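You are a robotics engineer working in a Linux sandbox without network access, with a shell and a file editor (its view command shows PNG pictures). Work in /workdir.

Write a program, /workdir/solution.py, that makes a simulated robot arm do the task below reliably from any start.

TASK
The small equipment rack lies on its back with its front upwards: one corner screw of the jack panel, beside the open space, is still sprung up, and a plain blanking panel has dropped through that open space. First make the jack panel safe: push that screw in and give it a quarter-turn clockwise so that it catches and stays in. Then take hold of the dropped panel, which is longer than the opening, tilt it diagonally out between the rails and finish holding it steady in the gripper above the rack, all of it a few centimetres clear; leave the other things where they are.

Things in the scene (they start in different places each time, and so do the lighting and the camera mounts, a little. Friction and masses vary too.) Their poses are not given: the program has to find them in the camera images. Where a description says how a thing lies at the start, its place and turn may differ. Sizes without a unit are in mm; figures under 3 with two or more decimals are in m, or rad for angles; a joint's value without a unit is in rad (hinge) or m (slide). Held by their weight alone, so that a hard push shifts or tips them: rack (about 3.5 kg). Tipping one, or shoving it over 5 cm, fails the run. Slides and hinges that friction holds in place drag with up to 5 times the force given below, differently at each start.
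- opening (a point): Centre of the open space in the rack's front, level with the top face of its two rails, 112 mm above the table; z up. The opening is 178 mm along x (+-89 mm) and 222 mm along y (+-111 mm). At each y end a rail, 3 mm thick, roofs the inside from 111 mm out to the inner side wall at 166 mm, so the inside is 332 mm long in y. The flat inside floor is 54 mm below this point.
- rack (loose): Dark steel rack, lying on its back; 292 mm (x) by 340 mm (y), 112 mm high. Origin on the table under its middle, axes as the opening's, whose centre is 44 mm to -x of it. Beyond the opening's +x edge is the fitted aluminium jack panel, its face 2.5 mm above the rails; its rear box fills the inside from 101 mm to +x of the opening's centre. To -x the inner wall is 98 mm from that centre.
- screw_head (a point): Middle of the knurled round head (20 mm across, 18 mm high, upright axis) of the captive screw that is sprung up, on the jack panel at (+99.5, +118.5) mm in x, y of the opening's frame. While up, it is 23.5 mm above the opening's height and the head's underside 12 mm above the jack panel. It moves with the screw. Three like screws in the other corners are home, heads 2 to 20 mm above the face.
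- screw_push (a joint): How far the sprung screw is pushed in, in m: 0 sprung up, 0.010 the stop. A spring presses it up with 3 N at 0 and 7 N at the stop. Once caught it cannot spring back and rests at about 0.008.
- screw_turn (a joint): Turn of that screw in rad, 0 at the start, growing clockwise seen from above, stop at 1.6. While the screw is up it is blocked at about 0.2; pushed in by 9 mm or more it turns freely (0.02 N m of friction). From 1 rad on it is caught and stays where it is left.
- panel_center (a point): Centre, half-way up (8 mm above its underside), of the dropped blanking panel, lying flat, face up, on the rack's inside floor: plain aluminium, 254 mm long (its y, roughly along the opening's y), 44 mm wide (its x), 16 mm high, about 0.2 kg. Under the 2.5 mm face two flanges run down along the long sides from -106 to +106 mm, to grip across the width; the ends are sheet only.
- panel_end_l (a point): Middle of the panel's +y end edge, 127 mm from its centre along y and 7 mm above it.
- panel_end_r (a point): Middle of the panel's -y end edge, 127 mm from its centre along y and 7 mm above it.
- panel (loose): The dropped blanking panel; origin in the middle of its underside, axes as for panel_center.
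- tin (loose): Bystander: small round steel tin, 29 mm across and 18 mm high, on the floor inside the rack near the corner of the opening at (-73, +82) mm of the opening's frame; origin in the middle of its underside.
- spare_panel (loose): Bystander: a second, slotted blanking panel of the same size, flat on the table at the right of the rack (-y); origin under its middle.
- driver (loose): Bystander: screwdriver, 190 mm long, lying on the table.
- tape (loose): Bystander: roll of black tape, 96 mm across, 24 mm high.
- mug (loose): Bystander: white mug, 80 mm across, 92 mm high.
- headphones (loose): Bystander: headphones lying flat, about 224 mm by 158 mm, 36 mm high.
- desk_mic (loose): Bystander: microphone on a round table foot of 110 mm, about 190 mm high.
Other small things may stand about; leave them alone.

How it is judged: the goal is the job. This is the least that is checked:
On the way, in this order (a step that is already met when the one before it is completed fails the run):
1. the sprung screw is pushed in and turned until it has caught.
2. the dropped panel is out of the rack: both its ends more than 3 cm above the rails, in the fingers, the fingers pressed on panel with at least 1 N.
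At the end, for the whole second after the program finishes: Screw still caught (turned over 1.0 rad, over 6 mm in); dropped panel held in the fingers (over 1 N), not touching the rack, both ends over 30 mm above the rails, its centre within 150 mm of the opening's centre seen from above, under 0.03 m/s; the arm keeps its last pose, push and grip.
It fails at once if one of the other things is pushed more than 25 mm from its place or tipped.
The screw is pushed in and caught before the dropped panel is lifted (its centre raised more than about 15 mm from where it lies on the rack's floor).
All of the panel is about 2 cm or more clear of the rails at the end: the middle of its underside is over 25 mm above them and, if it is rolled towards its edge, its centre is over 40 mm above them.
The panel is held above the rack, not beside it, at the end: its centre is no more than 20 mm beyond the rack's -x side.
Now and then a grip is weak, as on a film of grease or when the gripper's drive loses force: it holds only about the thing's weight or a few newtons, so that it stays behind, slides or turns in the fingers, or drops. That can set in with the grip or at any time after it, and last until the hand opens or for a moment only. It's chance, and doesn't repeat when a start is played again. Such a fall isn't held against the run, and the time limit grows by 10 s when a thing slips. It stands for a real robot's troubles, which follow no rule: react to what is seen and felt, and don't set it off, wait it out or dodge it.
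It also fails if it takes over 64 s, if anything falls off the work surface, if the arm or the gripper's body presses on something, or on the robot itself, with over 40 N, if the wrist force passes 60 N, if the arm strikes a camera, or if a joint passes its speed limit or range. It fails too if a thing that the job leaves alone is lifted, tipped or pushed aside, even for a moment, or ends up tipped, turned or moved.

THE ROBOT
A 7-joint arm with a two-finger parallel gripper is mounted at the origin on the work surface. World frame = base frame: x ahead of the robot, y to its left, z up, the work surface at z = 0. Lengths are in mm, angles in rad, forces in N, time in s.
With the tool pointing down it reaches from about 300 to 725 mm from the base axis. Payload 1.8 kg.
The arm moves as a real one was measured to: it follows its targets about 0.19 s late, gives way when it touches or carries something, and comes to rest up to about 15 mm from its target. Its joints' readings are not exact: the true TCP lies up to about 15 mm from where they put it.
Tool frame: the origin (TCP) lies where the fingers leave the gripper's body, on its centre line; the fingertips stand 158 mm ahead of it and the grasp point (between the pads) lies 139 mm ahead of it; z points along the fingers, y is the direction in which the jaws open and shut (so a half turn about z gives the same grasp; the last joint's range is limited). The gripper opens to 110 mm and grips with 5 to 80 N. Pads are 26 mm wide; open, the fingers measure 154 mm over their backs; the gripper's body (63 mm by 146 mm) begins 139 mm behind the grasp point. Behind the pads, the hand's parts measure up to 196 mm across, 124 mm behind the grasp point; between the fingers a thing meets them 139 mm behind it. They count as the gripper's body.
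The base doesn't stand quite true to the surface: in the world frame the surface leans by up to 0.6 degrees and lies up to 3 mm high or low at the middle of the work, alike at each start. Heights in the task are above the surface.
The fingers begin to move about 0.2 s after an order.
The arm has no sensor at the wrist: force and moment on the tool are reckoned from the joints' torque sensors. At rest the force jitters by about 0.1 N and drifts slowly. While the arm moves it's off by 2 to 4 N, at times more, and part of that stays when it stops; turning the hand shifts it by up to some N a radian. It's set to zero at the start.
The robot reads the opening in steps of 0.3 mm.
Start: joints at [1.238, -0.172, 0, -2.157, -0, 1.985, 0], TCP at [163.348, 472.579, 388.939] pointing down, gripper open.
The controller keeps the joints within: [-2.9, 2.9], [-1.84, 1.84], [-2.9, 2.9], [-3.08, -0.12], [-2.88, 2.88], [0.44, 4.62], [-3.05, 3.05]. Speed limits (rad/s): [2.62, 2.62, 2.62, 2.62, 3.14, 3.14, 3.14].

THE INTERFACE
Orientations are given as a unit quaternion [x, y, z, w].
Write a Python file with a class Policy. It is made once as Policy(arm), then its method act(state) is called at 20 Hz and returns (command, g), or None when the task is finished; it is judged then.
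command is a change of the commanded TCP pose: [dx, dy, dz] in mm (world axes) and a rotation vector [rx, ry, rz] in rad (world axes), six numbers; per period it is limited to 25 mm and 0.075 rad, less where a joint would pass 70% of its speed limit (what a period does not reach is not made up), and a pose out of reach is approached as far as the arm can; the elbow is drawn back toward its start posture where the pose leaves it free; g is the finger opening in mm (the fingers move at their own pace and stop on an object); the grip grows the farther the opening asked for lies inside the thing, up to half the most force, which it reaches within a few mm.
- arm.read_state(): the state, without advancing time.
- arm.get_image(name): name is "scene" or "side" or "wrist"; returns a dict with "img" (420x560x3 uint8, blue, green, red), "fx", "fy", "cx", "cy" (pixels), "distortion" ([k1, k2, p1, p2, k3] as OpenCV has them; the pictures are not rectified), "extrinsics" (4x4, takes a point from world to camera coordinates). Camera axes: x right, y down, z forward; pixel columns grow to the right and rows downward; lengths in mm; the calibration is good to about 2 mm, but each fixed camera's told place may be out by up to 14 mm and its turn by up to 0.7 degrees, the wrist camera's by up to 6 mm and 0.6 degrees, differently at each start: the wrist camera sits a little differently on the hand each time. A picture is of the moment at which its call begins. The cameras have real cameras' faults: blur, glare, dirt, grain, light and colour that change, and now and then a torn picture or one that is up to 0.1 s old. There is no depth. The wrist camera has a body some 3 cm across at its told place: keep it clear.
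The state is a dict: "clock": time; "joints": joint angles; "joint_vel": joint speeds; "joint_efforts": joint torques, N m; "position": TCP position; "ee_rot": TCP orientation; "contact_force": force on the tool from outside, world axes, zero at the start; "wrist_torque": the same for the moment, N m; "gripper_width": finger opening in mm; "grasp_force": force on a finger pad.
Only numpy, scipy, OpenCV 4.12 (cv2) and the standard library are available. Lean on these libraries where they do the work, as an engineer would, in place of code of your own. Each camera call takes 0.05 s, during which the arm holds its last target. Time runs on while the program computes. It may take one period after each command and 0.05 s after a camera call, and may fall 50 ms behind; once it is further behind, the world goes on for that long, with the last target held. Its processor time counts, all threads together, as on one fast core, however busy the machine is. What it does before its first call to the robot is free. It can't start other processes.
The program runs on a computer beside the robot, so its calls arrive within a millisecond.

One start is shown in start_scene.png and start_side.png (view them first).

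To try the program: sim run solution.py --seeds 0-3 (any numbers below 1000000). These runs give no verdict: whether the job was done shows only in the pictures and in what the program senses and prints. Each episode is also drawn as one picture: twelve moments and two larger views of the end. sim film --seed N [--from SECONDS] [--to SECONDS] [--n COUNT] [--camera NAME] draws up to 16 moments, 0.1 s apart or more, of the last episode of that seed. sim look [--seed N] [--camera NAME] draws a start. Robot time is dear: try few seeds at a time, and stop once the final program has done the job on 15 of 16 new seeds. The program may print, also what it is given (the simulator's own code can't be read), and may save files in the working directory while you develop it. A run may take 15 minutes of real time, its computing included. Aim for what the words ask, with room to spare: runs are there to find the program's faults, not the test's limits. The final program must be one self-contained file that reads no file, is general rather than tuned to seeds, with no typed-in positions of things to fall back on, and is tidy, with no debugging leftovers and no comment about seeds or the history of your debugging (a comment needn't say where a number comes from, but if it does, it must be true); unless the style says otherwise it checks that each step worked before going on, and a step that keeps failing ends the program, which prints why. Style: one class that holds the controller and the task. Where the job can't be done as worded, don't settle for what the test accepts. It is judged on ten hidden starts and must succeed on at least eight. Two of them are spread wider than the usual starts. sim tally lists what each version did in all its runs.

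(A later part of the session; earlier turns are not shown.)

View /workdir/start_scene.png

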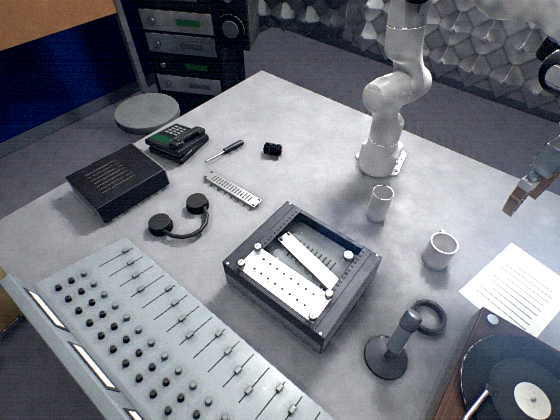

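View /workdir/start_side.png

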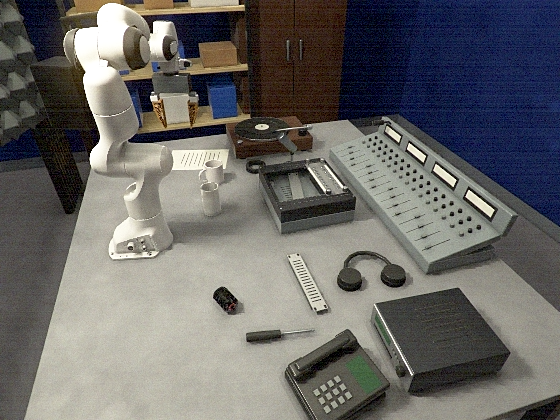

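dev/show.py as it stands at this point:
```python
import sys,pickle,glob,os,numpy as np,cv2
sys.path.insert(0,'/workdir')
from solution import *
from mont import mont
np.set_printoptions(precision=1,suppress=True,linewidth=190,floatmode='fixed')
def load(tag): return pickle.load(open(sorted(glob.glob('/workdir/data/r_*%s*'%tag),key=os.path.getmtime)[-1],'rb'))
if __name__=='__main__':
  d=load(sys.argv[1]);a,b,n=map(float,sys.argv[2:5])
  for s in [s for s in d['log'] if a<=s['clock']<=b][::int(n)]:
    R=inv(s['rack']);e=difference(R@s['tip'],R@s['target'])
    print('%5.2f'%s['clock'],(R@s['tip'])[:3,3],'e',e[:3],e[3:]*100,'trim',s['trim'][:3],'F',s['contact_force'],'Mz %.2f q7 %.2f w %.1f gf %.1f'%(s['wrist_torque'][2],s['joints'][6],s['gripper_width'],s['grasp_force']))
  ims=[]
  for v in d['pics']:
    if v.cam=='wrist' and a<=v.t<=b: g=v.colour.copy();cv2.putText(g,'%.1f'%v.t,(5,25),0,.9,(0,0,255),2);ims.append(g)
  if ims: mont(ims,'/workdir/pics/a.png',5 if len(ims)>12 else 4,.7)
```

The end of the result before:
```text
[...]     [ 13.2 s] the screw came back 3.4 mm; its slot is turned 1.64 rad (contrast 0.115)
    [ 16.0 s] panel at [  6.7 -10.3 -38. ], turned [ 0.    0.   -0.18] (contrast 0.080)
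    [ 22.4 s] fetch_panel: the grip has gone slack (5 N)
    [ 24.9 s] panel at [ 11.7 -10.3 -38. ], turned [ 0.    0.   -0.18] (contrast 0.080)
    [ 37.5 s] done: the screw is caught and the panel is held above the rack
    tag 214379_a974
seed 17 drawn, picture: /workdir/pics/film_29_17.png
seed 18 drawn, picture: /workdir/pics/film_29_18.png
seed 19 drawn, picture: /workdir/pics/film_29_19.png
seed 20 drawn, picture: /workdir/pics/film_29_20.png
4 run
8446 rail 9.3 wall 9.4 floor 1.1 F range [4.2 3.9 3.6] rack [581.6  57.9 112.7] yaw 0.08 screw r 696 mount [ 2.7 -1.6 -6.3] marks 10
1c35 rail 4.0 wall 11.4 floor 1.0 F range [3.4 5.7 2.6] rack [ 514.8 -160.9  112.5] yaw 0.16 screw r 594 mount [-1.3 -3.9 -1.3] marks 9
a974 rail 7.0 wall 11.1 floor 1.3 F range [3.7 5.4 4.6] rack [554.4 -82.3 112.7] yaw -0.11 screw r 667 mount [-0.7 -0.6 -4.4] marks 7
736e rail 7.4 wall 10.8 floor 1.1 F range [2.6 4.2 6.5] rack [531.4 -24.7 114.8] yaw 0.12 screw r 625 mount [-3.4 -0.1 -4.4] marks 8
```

```bash
cd /workdir/dev; python3 show.py 736e 23 26.2 2 | cut -c1-175; echo; python3 show.py 736e 32.3 36.2 2; cp ../pics/a.png ../pics/b.png; echo; python3 show.py 1c35 15.5 21 4;cd ..;  sim film --seed 18 --from 32.5 --to 36 --n 8 --camera wrist
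```

```text
23.02 [ 11.5  -9.1 -48.6] e [-0.2 -0.1  3.4] [-0.2 -0.1 -0.0] trim [1.7 1.7 4.9] F [ 4.5 -2.5  0.7] Mz -0.86 q7 1.46 w 69.9 gf 0.0
23.12 [ 11.6  -9.2 -50.7] e [-0.1 -0.2  1.3] [-0.2 -0.1 -0.0] trim [1.7 1.7 4.7] F [ 4.5 -2.3  0.5] Mz -0.84 q7 1.46 w 69.9 gf 0.0
23.22 [ 11.5  -9.2 -51.3] e [-0.2 -0.2  0.7] [-0.2 -0.0 -0.0] trim [1.7 1.8 4.6] F [ 4.7 -2.5  0.4] Mz -0.84 q7 1.46 w 69.9 gf 0.0
23.32 [ 11.5  -9.2 -51.3] e [-0.2 -0.2  0.7] [-0.1 -0.0 -0.0] trim [1.7 1.8 4.6] F [ 4.5 -2.3  0.6] Mz -0.82 q7 1.46 w 69.9 gf 0.0
23.42 [ 11.5  -9.1 -51.3] e [-0.2 -0.2  0.7] [-0.1 -0.0 -0.0] trim [1.7 1.8 4.6] F [ 4.5 -2.3  0.6] Mz -0.82 q7 1.46 w 69.9 gf 0.0
23.52 [ 11.5  -9.1 -51.3] e [-0.2 -0.1  0.7] [-0.1 -0.0 -0.0] trim [1.7 1.8 4.6] F [ 4.2 -2.3  0.5] Mz -0.80 q7 1.46 w 60.9 gf 0.0
23.62 [ 11.5  -9.1 -51.4] e [-0.2 -0.1  0.6] [-0.1 -0.0 -0.0] trim [1.7 1.8 4.6] F [ 4.3 -2.5  0.1] Mz -0.83 q7 1.46 w 41.3 gf 40.0
23.72 [ 11.5  -9.1 -51.4] e [-0.2 -0.1  0.6] [-0.1 -0.0 -0.0] trim [1.7 1.8 4.6] F [ 4.5 -2.6  0.5] Mz -0.82 q7 1.46 w 41.3 gf 40.0
23.82 [ 11.5  -9.1 -51.4] e [-0.2 -0.1  0.6] [-0.1 -0.0 -0.0] trim [1.7 1.8 4.6] F [ 4.3 -2.7  0.3] Mz -0.81 q7 1.46 w 42.4 gf 8.1
23.92 [ 11.5  -9.1 -51.4] e [-0.2 -0.1  0.6] [-0.1 -0.0 -0.0] trim [1.7 1.8 4.6] F [ 4.5 -2.6  0.5] Mz -0.80 q7 1.46 w 42.7 gf 6.5
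24.02 [ 11.5  -9.1 -51.4] e [-0.2 -0.1 -2.1] [-0.1 -0.0 -0.1] trim [1.7 1.8 4.5] F [ 4.5 -2.6  0.4] Mz -0.81 q7 1.46 w 42.7 gf 6.5
24.12 [ 11.5  -9.1 -51.4] e [-0.2 -0.1 -9.6] [-0.1 -0.0 -0.1] trim [1.7 1.8 4.5] F [ 4.3 -2.6  0.2] Mz -0.81 q7 1.46 w 42.7 gf 6.4
24.22 [ 11.7  -9.1 -50.4] e [ -0.0  -0.1 -11.4] [-0.0 -0.0 -0.1] trim [1.7 1.8 4.5] F [ 4.0 -2.5 -1.8] Mz -0.78 q7 1.46 w 42.7 gf 6.4
24.32 [ 12.3  -9.1 -46.0] e [ 0.7 -0.1 -2.9] [-0.0 -0.0 -0.0] trim [1.7 1.8 4.9] F [ 4.2 -2.5 -2.3] Mz -0.87 q7 1.46 w 42.2 gf 6.4
24.42 [ 13.7  -9.2 -40.1] e [ 2.0 -0.2 11.2] [-0.1 -0.4 -0.0] trim [1.7 1.8 4.9] F [ 3.0 -2.2  2.6] Mz -0.71 q7 1.46 w 37.8 gf 3.3
24.52 [ 15.3  -9.5 -37.1] e [0.0 0.0 0.0] [0.0 0.0 0.0] trim [1.7 1.8 4.9] F [ 3.6 -1.8  0.0] Mz -0.60 q7 1.46 w 29.1 gf 0.0
24.62 [ 15.4  -9.5 -39.6] e [ 0.1 -0.0 -2.5] [-0.0 -0.1 -0.0] trim [1.7 1.8 4.9] F [ 3.7 -2.6  2.0] Mz -0.73 q7 1.46 w 28.0 gf 1.9
24.72 [ 16.0  -9.5 -38.6] e [ 0.7 -0.1 -1.5] [-0.0 -0.3  0.0] trim [1.7 1.8 4.9] F [ 4.0 -2.8 -0.7] Mz -0.81 q7 1.46 w 28.0 gf 0.0
24.82 [ 16.3  -9.5 -37.3] e [ 1.0 -0.0 -0.2] [-0.0 -0.4  0.0] trim [1.7 1.8 4.9] F [ 4.2 -3.0 -0.5] Mz -0.87 q7 1.46 w 28.0 gf 0.0
24.92 [ 16.4  -9.4 -36.9] e [1.1 0.0 0.2] [-0.0 -0.4  0.0] trim [1.7 1.8 4.9] F [ 4.6 -2.8 -0.5] Mz -0.89 q7 1.46 w 53.9 gf 0.0
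25.02 [ 16.3  -9.4 -36.9] e [1.0 0.1 0.2] [-0.0 -0.4  0.0] trim [1.7 1.8 4.9] F [ 4.6 -2.9 -0.7] Mz -0.92 q7 1.46 w 68.0 gf 0.0
25.12 [ 16.3  -9.4 -36.9] e [ 1.0  0.1 -0.4] [-0.0 -0.4  0.0] trim [1.5 1.7 4.8] F [ 4.6 -2.8 -0.6] Mz -0.91 q7 1.46 w 69.6 gf 0.0
25.22 [ 16.3  -9.4 -36.9] e [ 1.0  0.0 -3.7] [-0.0 -0.4  0.0] trim [1.4 1.7 4.8] F [ 4.6 -2.8 -0.6] Mz -0.90 q7 1.46 w 69.9 gf 0.0
25.32 [ 16.1  -9.4 -36.8] e [  0.8   0.1 -10.9] [-0.0 -0.3  0.0] trim [1.4 1.7 4.8] F [ 4.7 -2.5 -0.7] Mz -0.90 q7 1.46 w 69.9 gf 0.0
25.42 [ 15.8  -9.3 -35.2] e [  0.5   0.2 -20.4] [ 0.0 -0.1  0.0] trim [1.4 1.7 4.8] F [ 4.4 -2.4 -1.6] Mz -0.86 q7 1.46 w 69.9 gf 0.0
25.52 [ 16.0  -9.3 -30.2] e [  0.7   0.2 -29.2] [0.1 0.0 0.0] trim [1.4 1.7 4.8] F [ 4.4 -2.3 -1.7] Mz -0.81 q7 1.46 w 69.9 gf 0.0
25.62 [ 16.6  -9.2 -21.2] e [  1.3   0.2 -34.9] [0.1 0.1 0.0] trim [1.4 1.7 4.8] F [ 3.9 -2.2 -1.6] Mz -0.74 q7 1.46 w 69.9 gf 0.0
25.72 [17.4 -9.2 -8.4] e [  2.0   0.2 -35.8] [0.2 0.1 0.1] trim [1.4 1.7 4.8] F [ 4.9 -1.3  0.0] Mz -0.76 q7 1.46 w 69.9 gf 0.0
25.82 [18.0 -9.1  6.9] e [  2.7   0.3 -31.7] [ 0.2 -0.0  0.1] trim [1.4 1.7 4.8] F [ 5.1 -2.0 -0.4] Mz -0.84 q7 1.46 w 69.9 gf 0.0
25.92 [18.3 -9.1 22.6] e [  3.0   0.4 -23.2] [ 0.2 -0.2  0.1] trim [1.4 1.7 4.8] F [ 4.6 -2.4 -1.4] Mz -0.84 q7 1.46 w 69.9 gf 0.0
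26.02 [18.2 -9.0 36.5] e [  2.9   0.5 -12.7] [ 0.2 -0.5  0.1] trim [1.4 1.7 4.8] F [ 5.1 -2.0 -0.5] Mz -0.88 q7 1.46 w 69.9 gf 0.0
26.12 [17.8 -8.9 46.7] e [ 2.5  0.6 -3.1] [ 0.2 -0.6  0.1] trim [1.4 1.7 4.8] F [ 4.0 -1.3 -0.4] Mz -0.64 q7 1.46 w 69.9 gf 0.0

32.33 [ 15.3 -11.1 -31.0] e [-0.8 -1.2 -0.6] [-0.1  0.1  0.1] trim [1.5 1.4 5.6] F [ 3.1 -1.0  1.3] Mz -0.49 q7 1.47 w 69.9 gf 0.0
32.43 [ 15.6 -11.2 -30.7] e [-0.4 -1.2  2.0] [-0.1  0.1  0.1] trim [1.5 1.5 5.7] F [ 2.6 -0.8  0.8] Mz -0.42 q7 1.47 w 69.9 gf 0.0
32.53 [ 15.6 -11.2 -30.7] e [-0.4 -1.2  6.3] [-0.1  0.1  0.1] trim [1.5 1.5 5.7] F [ 2.7 -1.0  0.8] Mz -0.43 q7 1.47 w 69.9 gf 0.0
32.63 [ 16.2 -11.3 -30.7] e [ 0.2 -1.3 11.7] [-0.1 -0.1  0.1] trim [1.5 1.5 5.7] F [ 2.6 -0.6  1.0] Mz -0.38 q7 1.47 w 69.9 gf 0.0
32.73 [ 16.8 -11.4 -32.2] e [ 0.8 -1.4 15.2] [-0.2 -0.4  0.1] trim [1.5 1.5 5.7] F [ 3.0 -0.5  1.4] Mz -0.40 q7 1.47 w 69.9 gf 0.0
32.83 [ 16.6 -11.3 -36.1] e [ 0.6 -1.3 14.6] [-0.2 -0.5  0.1] trim [1.5 1.5 5.7] F [3.3 0.3 1.7] Mz -0.37 q7 1.47 w 69.9 gf 0.0
32.93 [ 16.1 -11.2 -41.5] e [ 0.0 -1.2 10.5] [-0.2 -0.4  0.1] trim [1.5 1.5 5.7] F [ 3.0 -0.3  1.8] Mz -0.39 q7 1.47 w 69.9 gf 0.0
33.03 [ 15.6 -11.0 -46.5] e [-0.4 -1.1  5.5] [-0.1 -0.3  0.1] trim [1.5 1.6 5.4] F [ 3.1 -0.9  1.6] Mz -0.46 q7 1.47 w 69.9 gf 0.0
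33.13 [ 15.7 -11.0 -49.7] e [-0.3 -1.0  2.3] [-0.1 -0.1  0.1] trim [1.6 1.7 4.9] F [ 3.7 -0.8  1.8] Mz -0.53 q7 1.47 w 69.9 gf 0.0
33.23 [ 15.7 -11.0 -51.0] e [-0.3 -1.0  1.0] [-0.1 -0.1  0.1] trim [1.6 1.9 4.7] F [ 3.6 -0.8  1.6] Mz -0.53 q7 1.47 w 69.9 gf 0.0
33.33 [ 15.6 -11.0 -51.2] e [-0.4 -1.0  0.8] [-0.1 -0.1  0.1] trim [1.6 2.0 4.6] F [ 3.4 -0.8  2.1] Mz -0.50 q7 1.47 w 69.9 gf 0.0
33.43 [ 15.6 -11.0 -51.2] e [-0.4 -1.0  0.8] [-0.1 -0.1  0.1] trim [1.6 2.0 4.6] F [ 3.1 -0.8  1.8] Mz -0.49 q7 1.47 w 69.9 gf 0.0
33.53 [ 15.6 -11.0 -51.2] e [-0.4 -1.0  0.8] [-0.1 -0.1  0.1] trim [1.6 2.0 4.6] F [ 3.3 -0.8  1.7] Mz -0.50 q7 1.47 w 69.9 gf 0.0
33.63 [ 15.6 -11.0 -51.2] e [-0.4 -1.0  0.8] [-0.1 -0.1  0.1] trim [1.6 2.0 4.6] F [ 2.3 -1.1  4.1] Mz -0.50 q7 1.47 w 44.1 gf 3.3
33.73 [ 15.6 -11.0 -51.2] e [-0.4 -1.0  0.8] [-0.1 -0.1  0.1] trim [1.6 2.0 4.6] F [ 3.6 -0.7  1.5] Mz -0.49 q7 1.47 w 39.7 gf 40.0
33.83 [ 15.6 -11.0 -51.2] e [-0.4 -1.0  0.8] [-0.1 -0.1  0.1] trim [1.6 2.0 4.6] F [ 3.6 -0.7  1.5] Mz -0.48 q7 1.47 w 40.8 gf 24.0
33.93 [ 15.6 -11.0 -51.2] e [-0.4 -1.0  0.8] [-0.1 -0.1  0.1] trim [1.6 2.0 4.6] F [ 3.6 -0.8  1.7] Mz -0.47 q7 1.47 w 41.3 gf 18.6
34.03 [ 15.6 -11.0 -51.2] e [-0.4 -1.0  0.4] [-0.1 -0.1  0.1] trim [1.6 2.1 4.6] F [ 3.7 -0.6  1.7] Mz -0.47 q7 1.47 w 41.3 gf 18.5
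34.13 [ 15.6 -11.0 -51.2] e [-0.4 -1.0 -5.7] [-0.1 -0.1  0.1] trim [1.6 2.1 4.6] F [ 3.7 -0.8  1.6] Mz -0.47 q7 1.47 w 41.3 gf 18.5
34.23 [ 15.7 -11.0 -51.0] e [ -0.3  -1.0 -11.6] [-0.1 -0.1  0.1] trim [1.6 2.1 4.6] F [ 3.4 -0.7 -0.0] Mz -0.49 q7 1.47 w 41.3 gf 18.5
34.33 [ 15.9 -11.1 -49.3] e [ -0.2  -1.1 -10.3] [-0.1  0.0  0.1] trim [1.6 2.1 4.6] F [ 3.2 -0.9 -1.3] Mz -0.52 q7 1.47 w 41.1 gf 18.5
34.43 [ 16.8 -11.3 -44.5] e [ 0.8 -1.3 -5.5] [-0.1 -0.1  0.1] trim [1.6 2.2 5.0] F [ 3.1 -1.8 -1.5] Mz -0.61 q7 1.47 w 39.7 gf 18.5
34.53 [ 18.8 -11.7 -38.0] e [ 1.3 -0.3  3.6] [-0.1 -0.4 -0.0] trim [1.6 2.2 5.0] F [ 3.7 -1.7  0.5] Mz -0.63 q7 1.47 w 30.5 gf 0.0
34.63 [ 20.1 -12.0 -34.2] e [ 2.7 -0.5  7.5] [-0.2 -0.9 -0.0] trim [1.6 2.2 5.0] F [ 2.6 -2.4  1.8] Mz -0.67 q7 1.47 w 28.3 gf 0.0
34.73 [ 19.3 -11.8 -35.6] e [ 1.9 -0.4  6.0] [-0.1 -0.7 -0.0] trim [1.6 2.2 5.0] F [ 2.9 -2.6  1.2] Mz -0.66 q7 1.47 w 28.0 gf 0.0
34.83 [ 18.4 -11.6 -38.0] e [ 1.0 -0.2  3.6] [-0.1 -0.3 -0.0] trim [1.6 2.2 5.0] F [ 2.7 -2.8  1.5] Mz -0.67 q7 1.47 w 37.0 gf 0.0
34.93 [ 18.1 -11.6 -39.6] e [ 0.6 -0.1  2.0] [-0.0 -0.1 -0.0] trim [1.6 2.2 5.0] F [ 2.6 -2.7  1.5] Mz -0.64 q7 1.47 w 64.5 gf 0.0
35.03 [ 17.9 -11.5 -40.2] e [ 0.4 -0.1  1.4] [-0.0 -0.1 -0.0] trim [1.5 2.2 4.9] F [ 2.7 -2.9  1.7] Mz -0.68 q7 1.47 w 69.4 gf 0.0
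35.13 [ 17.9 -11.5 -40.2] e [ 0.4 -0.1 -0.2] [-0.0 -0.1 -0.0] trim [1.5 2.2 4.6] F [ 2.7 -2.8  1.7] Mz -0.68 q7 1.47 w 69.9 gf 0.0
35.23 [ 17.9 -11.5 -40.2] e [ 0.4 -0.1 -5.0] [-0.0 -0.1 -0.0] trim [1.5 2.2 4.6] F [ 3.0 -2.9  1.9] Mz -0.71 q7 1.47 w 69.9 gf 0.0
35.33 [ 17.9 -11.5 -40.0] e [  0.5  -0.1 -13.6] [-0.0 -0.1 -0.0] trim [1.5 2.2 4.6] F [ 3.0 -2.8  1.4] Mz -0.72 q7 1.47 w 69.9 gf 0.0
35.43 [ 17.8 -11.5 -37.9] e [  0.4  -0.1 -23.5] [-0.0 -0.0 -0.0] trim [1.5 2.2 4.6] F [ 3.2 -3.5  0.6] Mz -0.80 q7 1.47 w 69.9 gf 0.0
35.53 [ 18.1 -11.6 -31.8] e [  0.6  -0.2 -31.6] [-0.0  0.1 -0.0] trim [1.5 2.2 4.6] F [ 3.3 -3.3 -1.5] Mz -0.82 q7 1.47 w 69.9 gf 0.0
35.63 [ 18.8 -11.9 -21.5] e [  1.4  -0.5 -35.9] [-0.0  0.1 -0.0] trim [1.5 2.2 4.6] F [ 4.0 -2.4 -2.2] Mz -0.78 q7 1.47 w 69.9 gf 0.0
35.73 [ 19.6 -12.2  -7.7] e [  2.1  -0.7 -35.3] [-0.0  0.0 -0.0] trim [1.5 2.2 4.6] F [ 4.6 -1.0 -0.7] Mz -0.65 q7 1.47 w 69.9 gf 0.0
35.83 [ 20.1 -12.4   8.0] e [  2.6  -1.0 -30.2] [-0.1 -0.1 -0.1] trim [1.5 2.2 4.6] F [ 4.9 -0.8  0.0] Mz -0.67 q7 1.47 w 69.9 gf 0.0
35.93 [ 20.2 -12.6  23.4] e [  2.8  -1.2 -21.5] [-0.1 -0.3 -0.1] trim [1.5 2.2 4.6] F [ 4.4 -2.0  0.4] Mz -0.78 q7 1.47 w 69.9 gf 0.0
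36.03 [ 20.0 -12.7  36.6] e [  2.5  -1.2 -11.5] [-0.2 -0.5 -0.1] trim [1.5 2.2 4.6] F [ 5.1 -1.8 -0.1] Mz -0.84 q7 1.47 w 69.9 gf 0.0
36.13 [ 19.5 -12.7  46.0] e [ 2.1 -1.2 -2.6] [-0.2 -0.7 -0.1] trim [1.5 2.2 4.6] F [ 5.0 -1.8 -0.3] Mz -0.84 q7 1.47 w 69.9 gf 0.0

15.53 [ 99.6 118.9  18.2] e [ 0.1  0.4 -0.3] [ 0.1  0.1 -0.1] trim [ 0.5 -2.7  4.2] F [ 0.8  0.1 -0.2] Mz -0.02 q7 -0.19 w 44.1 gf 0.0
15.72 [ 99.6 118.9  18.2] e [ 0.1  0.4 -0.3] [ 0.1  0.1 -0.1] trim [ 0.5 -2.7  4.2] F [ 0.6 -0.0 -0.2] Mz -0.01 q7 -0.19 w 44.1 gf 0.0
15.93 [ 99.6 118.1  18.2] e [ 0.1 -0.4 -0.3] [-0.0  0.1 -0.1] trim [ 0.5 -2.7  4.2] F [ 1.0  2.0 -0.3] Mz -0.04 q7 -0.19 w 14.7 gf 40.0
16.12 [ 99.6 118.2  18.2] e [ 0.1 -0.3 -0.1] [-0.0  0.1 -0.0] trim [ 0.5 -2.7  4.2] F [ 0.9  1.3 -0.7] Mz -0.04 q7 -0.19 w 14.7 gf 40.0
16.32 [ 99.6 118.2  18.2] e [ 0.1 -0.3  3.2] [-0.0  0.1 -0.0] trim [ 0.5 -2.7  4.2] F [ 0.8  1.3 -0.2] Mz -0.04 q7 -0.19 w 14.7 gf 40.0
16.52 [ 99.4 118.3  17.1] e [-0.1 -0.2  7.3] [-0.0  0.0 -0.0] trim [ 0.5 -2.7  4.2] F [0.3 1.6 5.8] Mz -0.06 q7 -0.19 w 14.7 gf 40.0
16.73 [ 99.4 118.3  15.0] e [-0.1 -0.2  7.5] [-0.1 -0.1 -0.0] trim [ 0.5 -2.7  4.2] F [-1.9  1.7 15.8] Mz -0.06 q7 -0.19 w 14.7 gf 40.0
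16.93 [ 99.4 118.4  15.0] e [-0.1 -0.1  7.5] [-0.1 -0.1 -0.0] trim [ 0.5 -2.7  4.2] F [-1.7  1.6 16.8] Mz -0.06 q7 -0.19 w 14.7 gf 40.0
17.12 [ 99.4 118.4  15.0] e [-0.1 -0.1  7.5] [-0.1 -0.1  0.0] trim [ 0.5 -2.7  4.2] F [-1.7  1.6 16.7] Mz -0.05 q7 -0.19 w 14.7 gf 40.0
17.32 [ 99.4 118.4  15.0] e [-0.1 -0.1  7.5] [-0.1 -0.1  4.7] trim [ 0.5 -2.7  4.2] F [-1.7  1.6 16.6] Mz -0.06 q7 -0.19 w 14.7 gf 40.0
17.52 [ 99.4 118.4  15.0] e [-0.1 -0.1  7.5] [-0.1 -0.1 18.8] trim [ 0.5 -2.7  4.2] F [-2.0  1.4 16.4] Mz 0.02 q7 -0.16 w 14.7 gf 40.0
17.73 [ 99.3 118.2  15.0] e [-0.2 -0.3  7.5] [-0.1 -0.1 34.4] trim [ 0.5 -2.7  4.2] F [-1.6  0.9 16.3] Mz 0.07 q7 -0.01 w 14.7 gf 40.0
17.93 [ 99.3 118.0  15.0] e [-0.2 -0.5  7.5] [-0.1 -0.1 46.4] trim [ 0.5 -2.7  4.2] F [-1.6  0.5 16.4] Mz 0.06 q7 0.23 w 14.7 gf 40.0
18.12 [ 99.5 117.6  14.7] e [-0.0 -0.9  7.2] [-0.3 -0.1 54.2] trim [ 0.5 -2.7  4.2] F [ 0.8  0.0 14.5] Mz 0.33 q7 0.49 w 14.7 gf 40.0
18.32 [ 99.7 116.7  14.1] e [ 0.2 -1.8  6.6] [-0.5 -0.2 51.0] trim [ 0.5 -2.7  4.2] F [ 0.8 -0.5 14.3] Mz 0.23 q7 0.76 w 15.0 gf 40.0
18.52 [ 99.4 116.1  13.5] e [-0.1 -2.4  6.0] [-0.5 -0.2 33.6] trim [ 0.5 -2.7  4.2] F [-1.2 -1.8 14.3] Mz 0.37 q7 1.04 w 15.2 gf 40.0
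18.73 [ 98.8 114.2  13.1] e [-0.7 -4.3  5.6] [-0.6 -0.1 10.9] trim [ 0.5 -2.7  4.2] F [-0.9 -0.6 14.6] Mz 0.27 q7 1.27 w 15.2 gf 40.0
18.93 [ 98.6 114.1  12.9] e [-0.9 -4.4  5.4] [-0.6 -0.1  3.8] trim [ 0.5 -2.7  4.2] F [-1.9  0.2 14.9] Mz 0.28 q7 1.34 w 15.2 gf 40.0
19.12 [ 98.6 114.2  12.9] e [-0.9 -4.3  4.0] [-0.6 -0.1  2.6] trim [ 0.5 -2.7  4.2] F [-2.8 -0.3 15.4] Mz 0.35 q7 1.36 w 15.2 gf 40.0
19.32 [ 98.7 114.1  13.1] e [-0.8 -4.4 -2.6] [-0.6 -0.1  2.4] trim [ 0.5 -2.7  4.2] F [-2.9 -0.4 11.6] Mz 0.38 q7 1.36 w 15.2 gf 40.0
19.52 [ 98.8 114.2  16.1] e [-0.7 -4.3 -2.4] [-0.6  0.1  2.3] trim [ 0.5 -2.7  4.2] F [ 0.2 -2.0 -6.1] Mz 0.38 q7 1.36 w 15.2 gf 40.0
19.73 [ 98.7 114.2  16.3] e [-0.8 -4.3 -2.2] [-0.5  0.1  2.2] trim [ 0.5 -2.7  4.2] F [ 1.6 -1.9 -5.5] Mz 0.37 q7 1.36 w 15.2 gf 40.0
19.93 [ 98.7 114.2  16.2] e [-0.0  0.0 -0.0] [ 0.0 -0.0 -0.0] trim [ 0.5 -2.7  4.2] F [ 1.6 -2.1 -4.6] Mz 0.38 q7 1.36 w 15.2 gf 40.0
20.12 [ 98.6 114.0  16.1] e [-0.1 -0.2 -0.1] [0.0 0.0 0.2] trim [ 0.5 -2.7  4.2] F [ 1.6 -0.3 -4.3] Mz 0.37 q7 1.36 w 15.2 gf 40.0
20.32 [ 98.6 114.0  16.1] e [-0.1 -0.2 -0.1] [0.0 0.0 0.2] trim [ 0.5 -2.7  4.2] F [-0.2 -0.4 -1.5] Mz 0.03 q7 1.36 w 41.6 gf 0.0
20.57 [ 98.5 113.3  16.1] e [-0.2 -0.8 -6.1] [0.1 0.0 0.1] trim [ 0.5 -2.6  4.2] F [-0.3 -0.0 -1.8] Mz 0.03 q7 1.36 w 44.1 gf 0.0
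20.77 [ 98.4 113.0  18.7] e [ -0.3  -1.2 -28.0] [-0.2  0.2  0.4] trim [ 0.5 -2.6  4.2] F [ 0.5 -0.3 -3.0] Mz -0.06 q7 1.36 w 44.1 gf 0.0
20.98 [ 99.5 113.3  38.4] e [  1.1  -0.5 -14.4] [-0.1  0.1  0.6] trim [ 0.5 -2.6  4.2] F [ 0.0 -0.2 -1.4] Mz 0.00 q7 1.36 w 44.1 gf 0.0
picture: /workdir/pics/part_0_18.png
```

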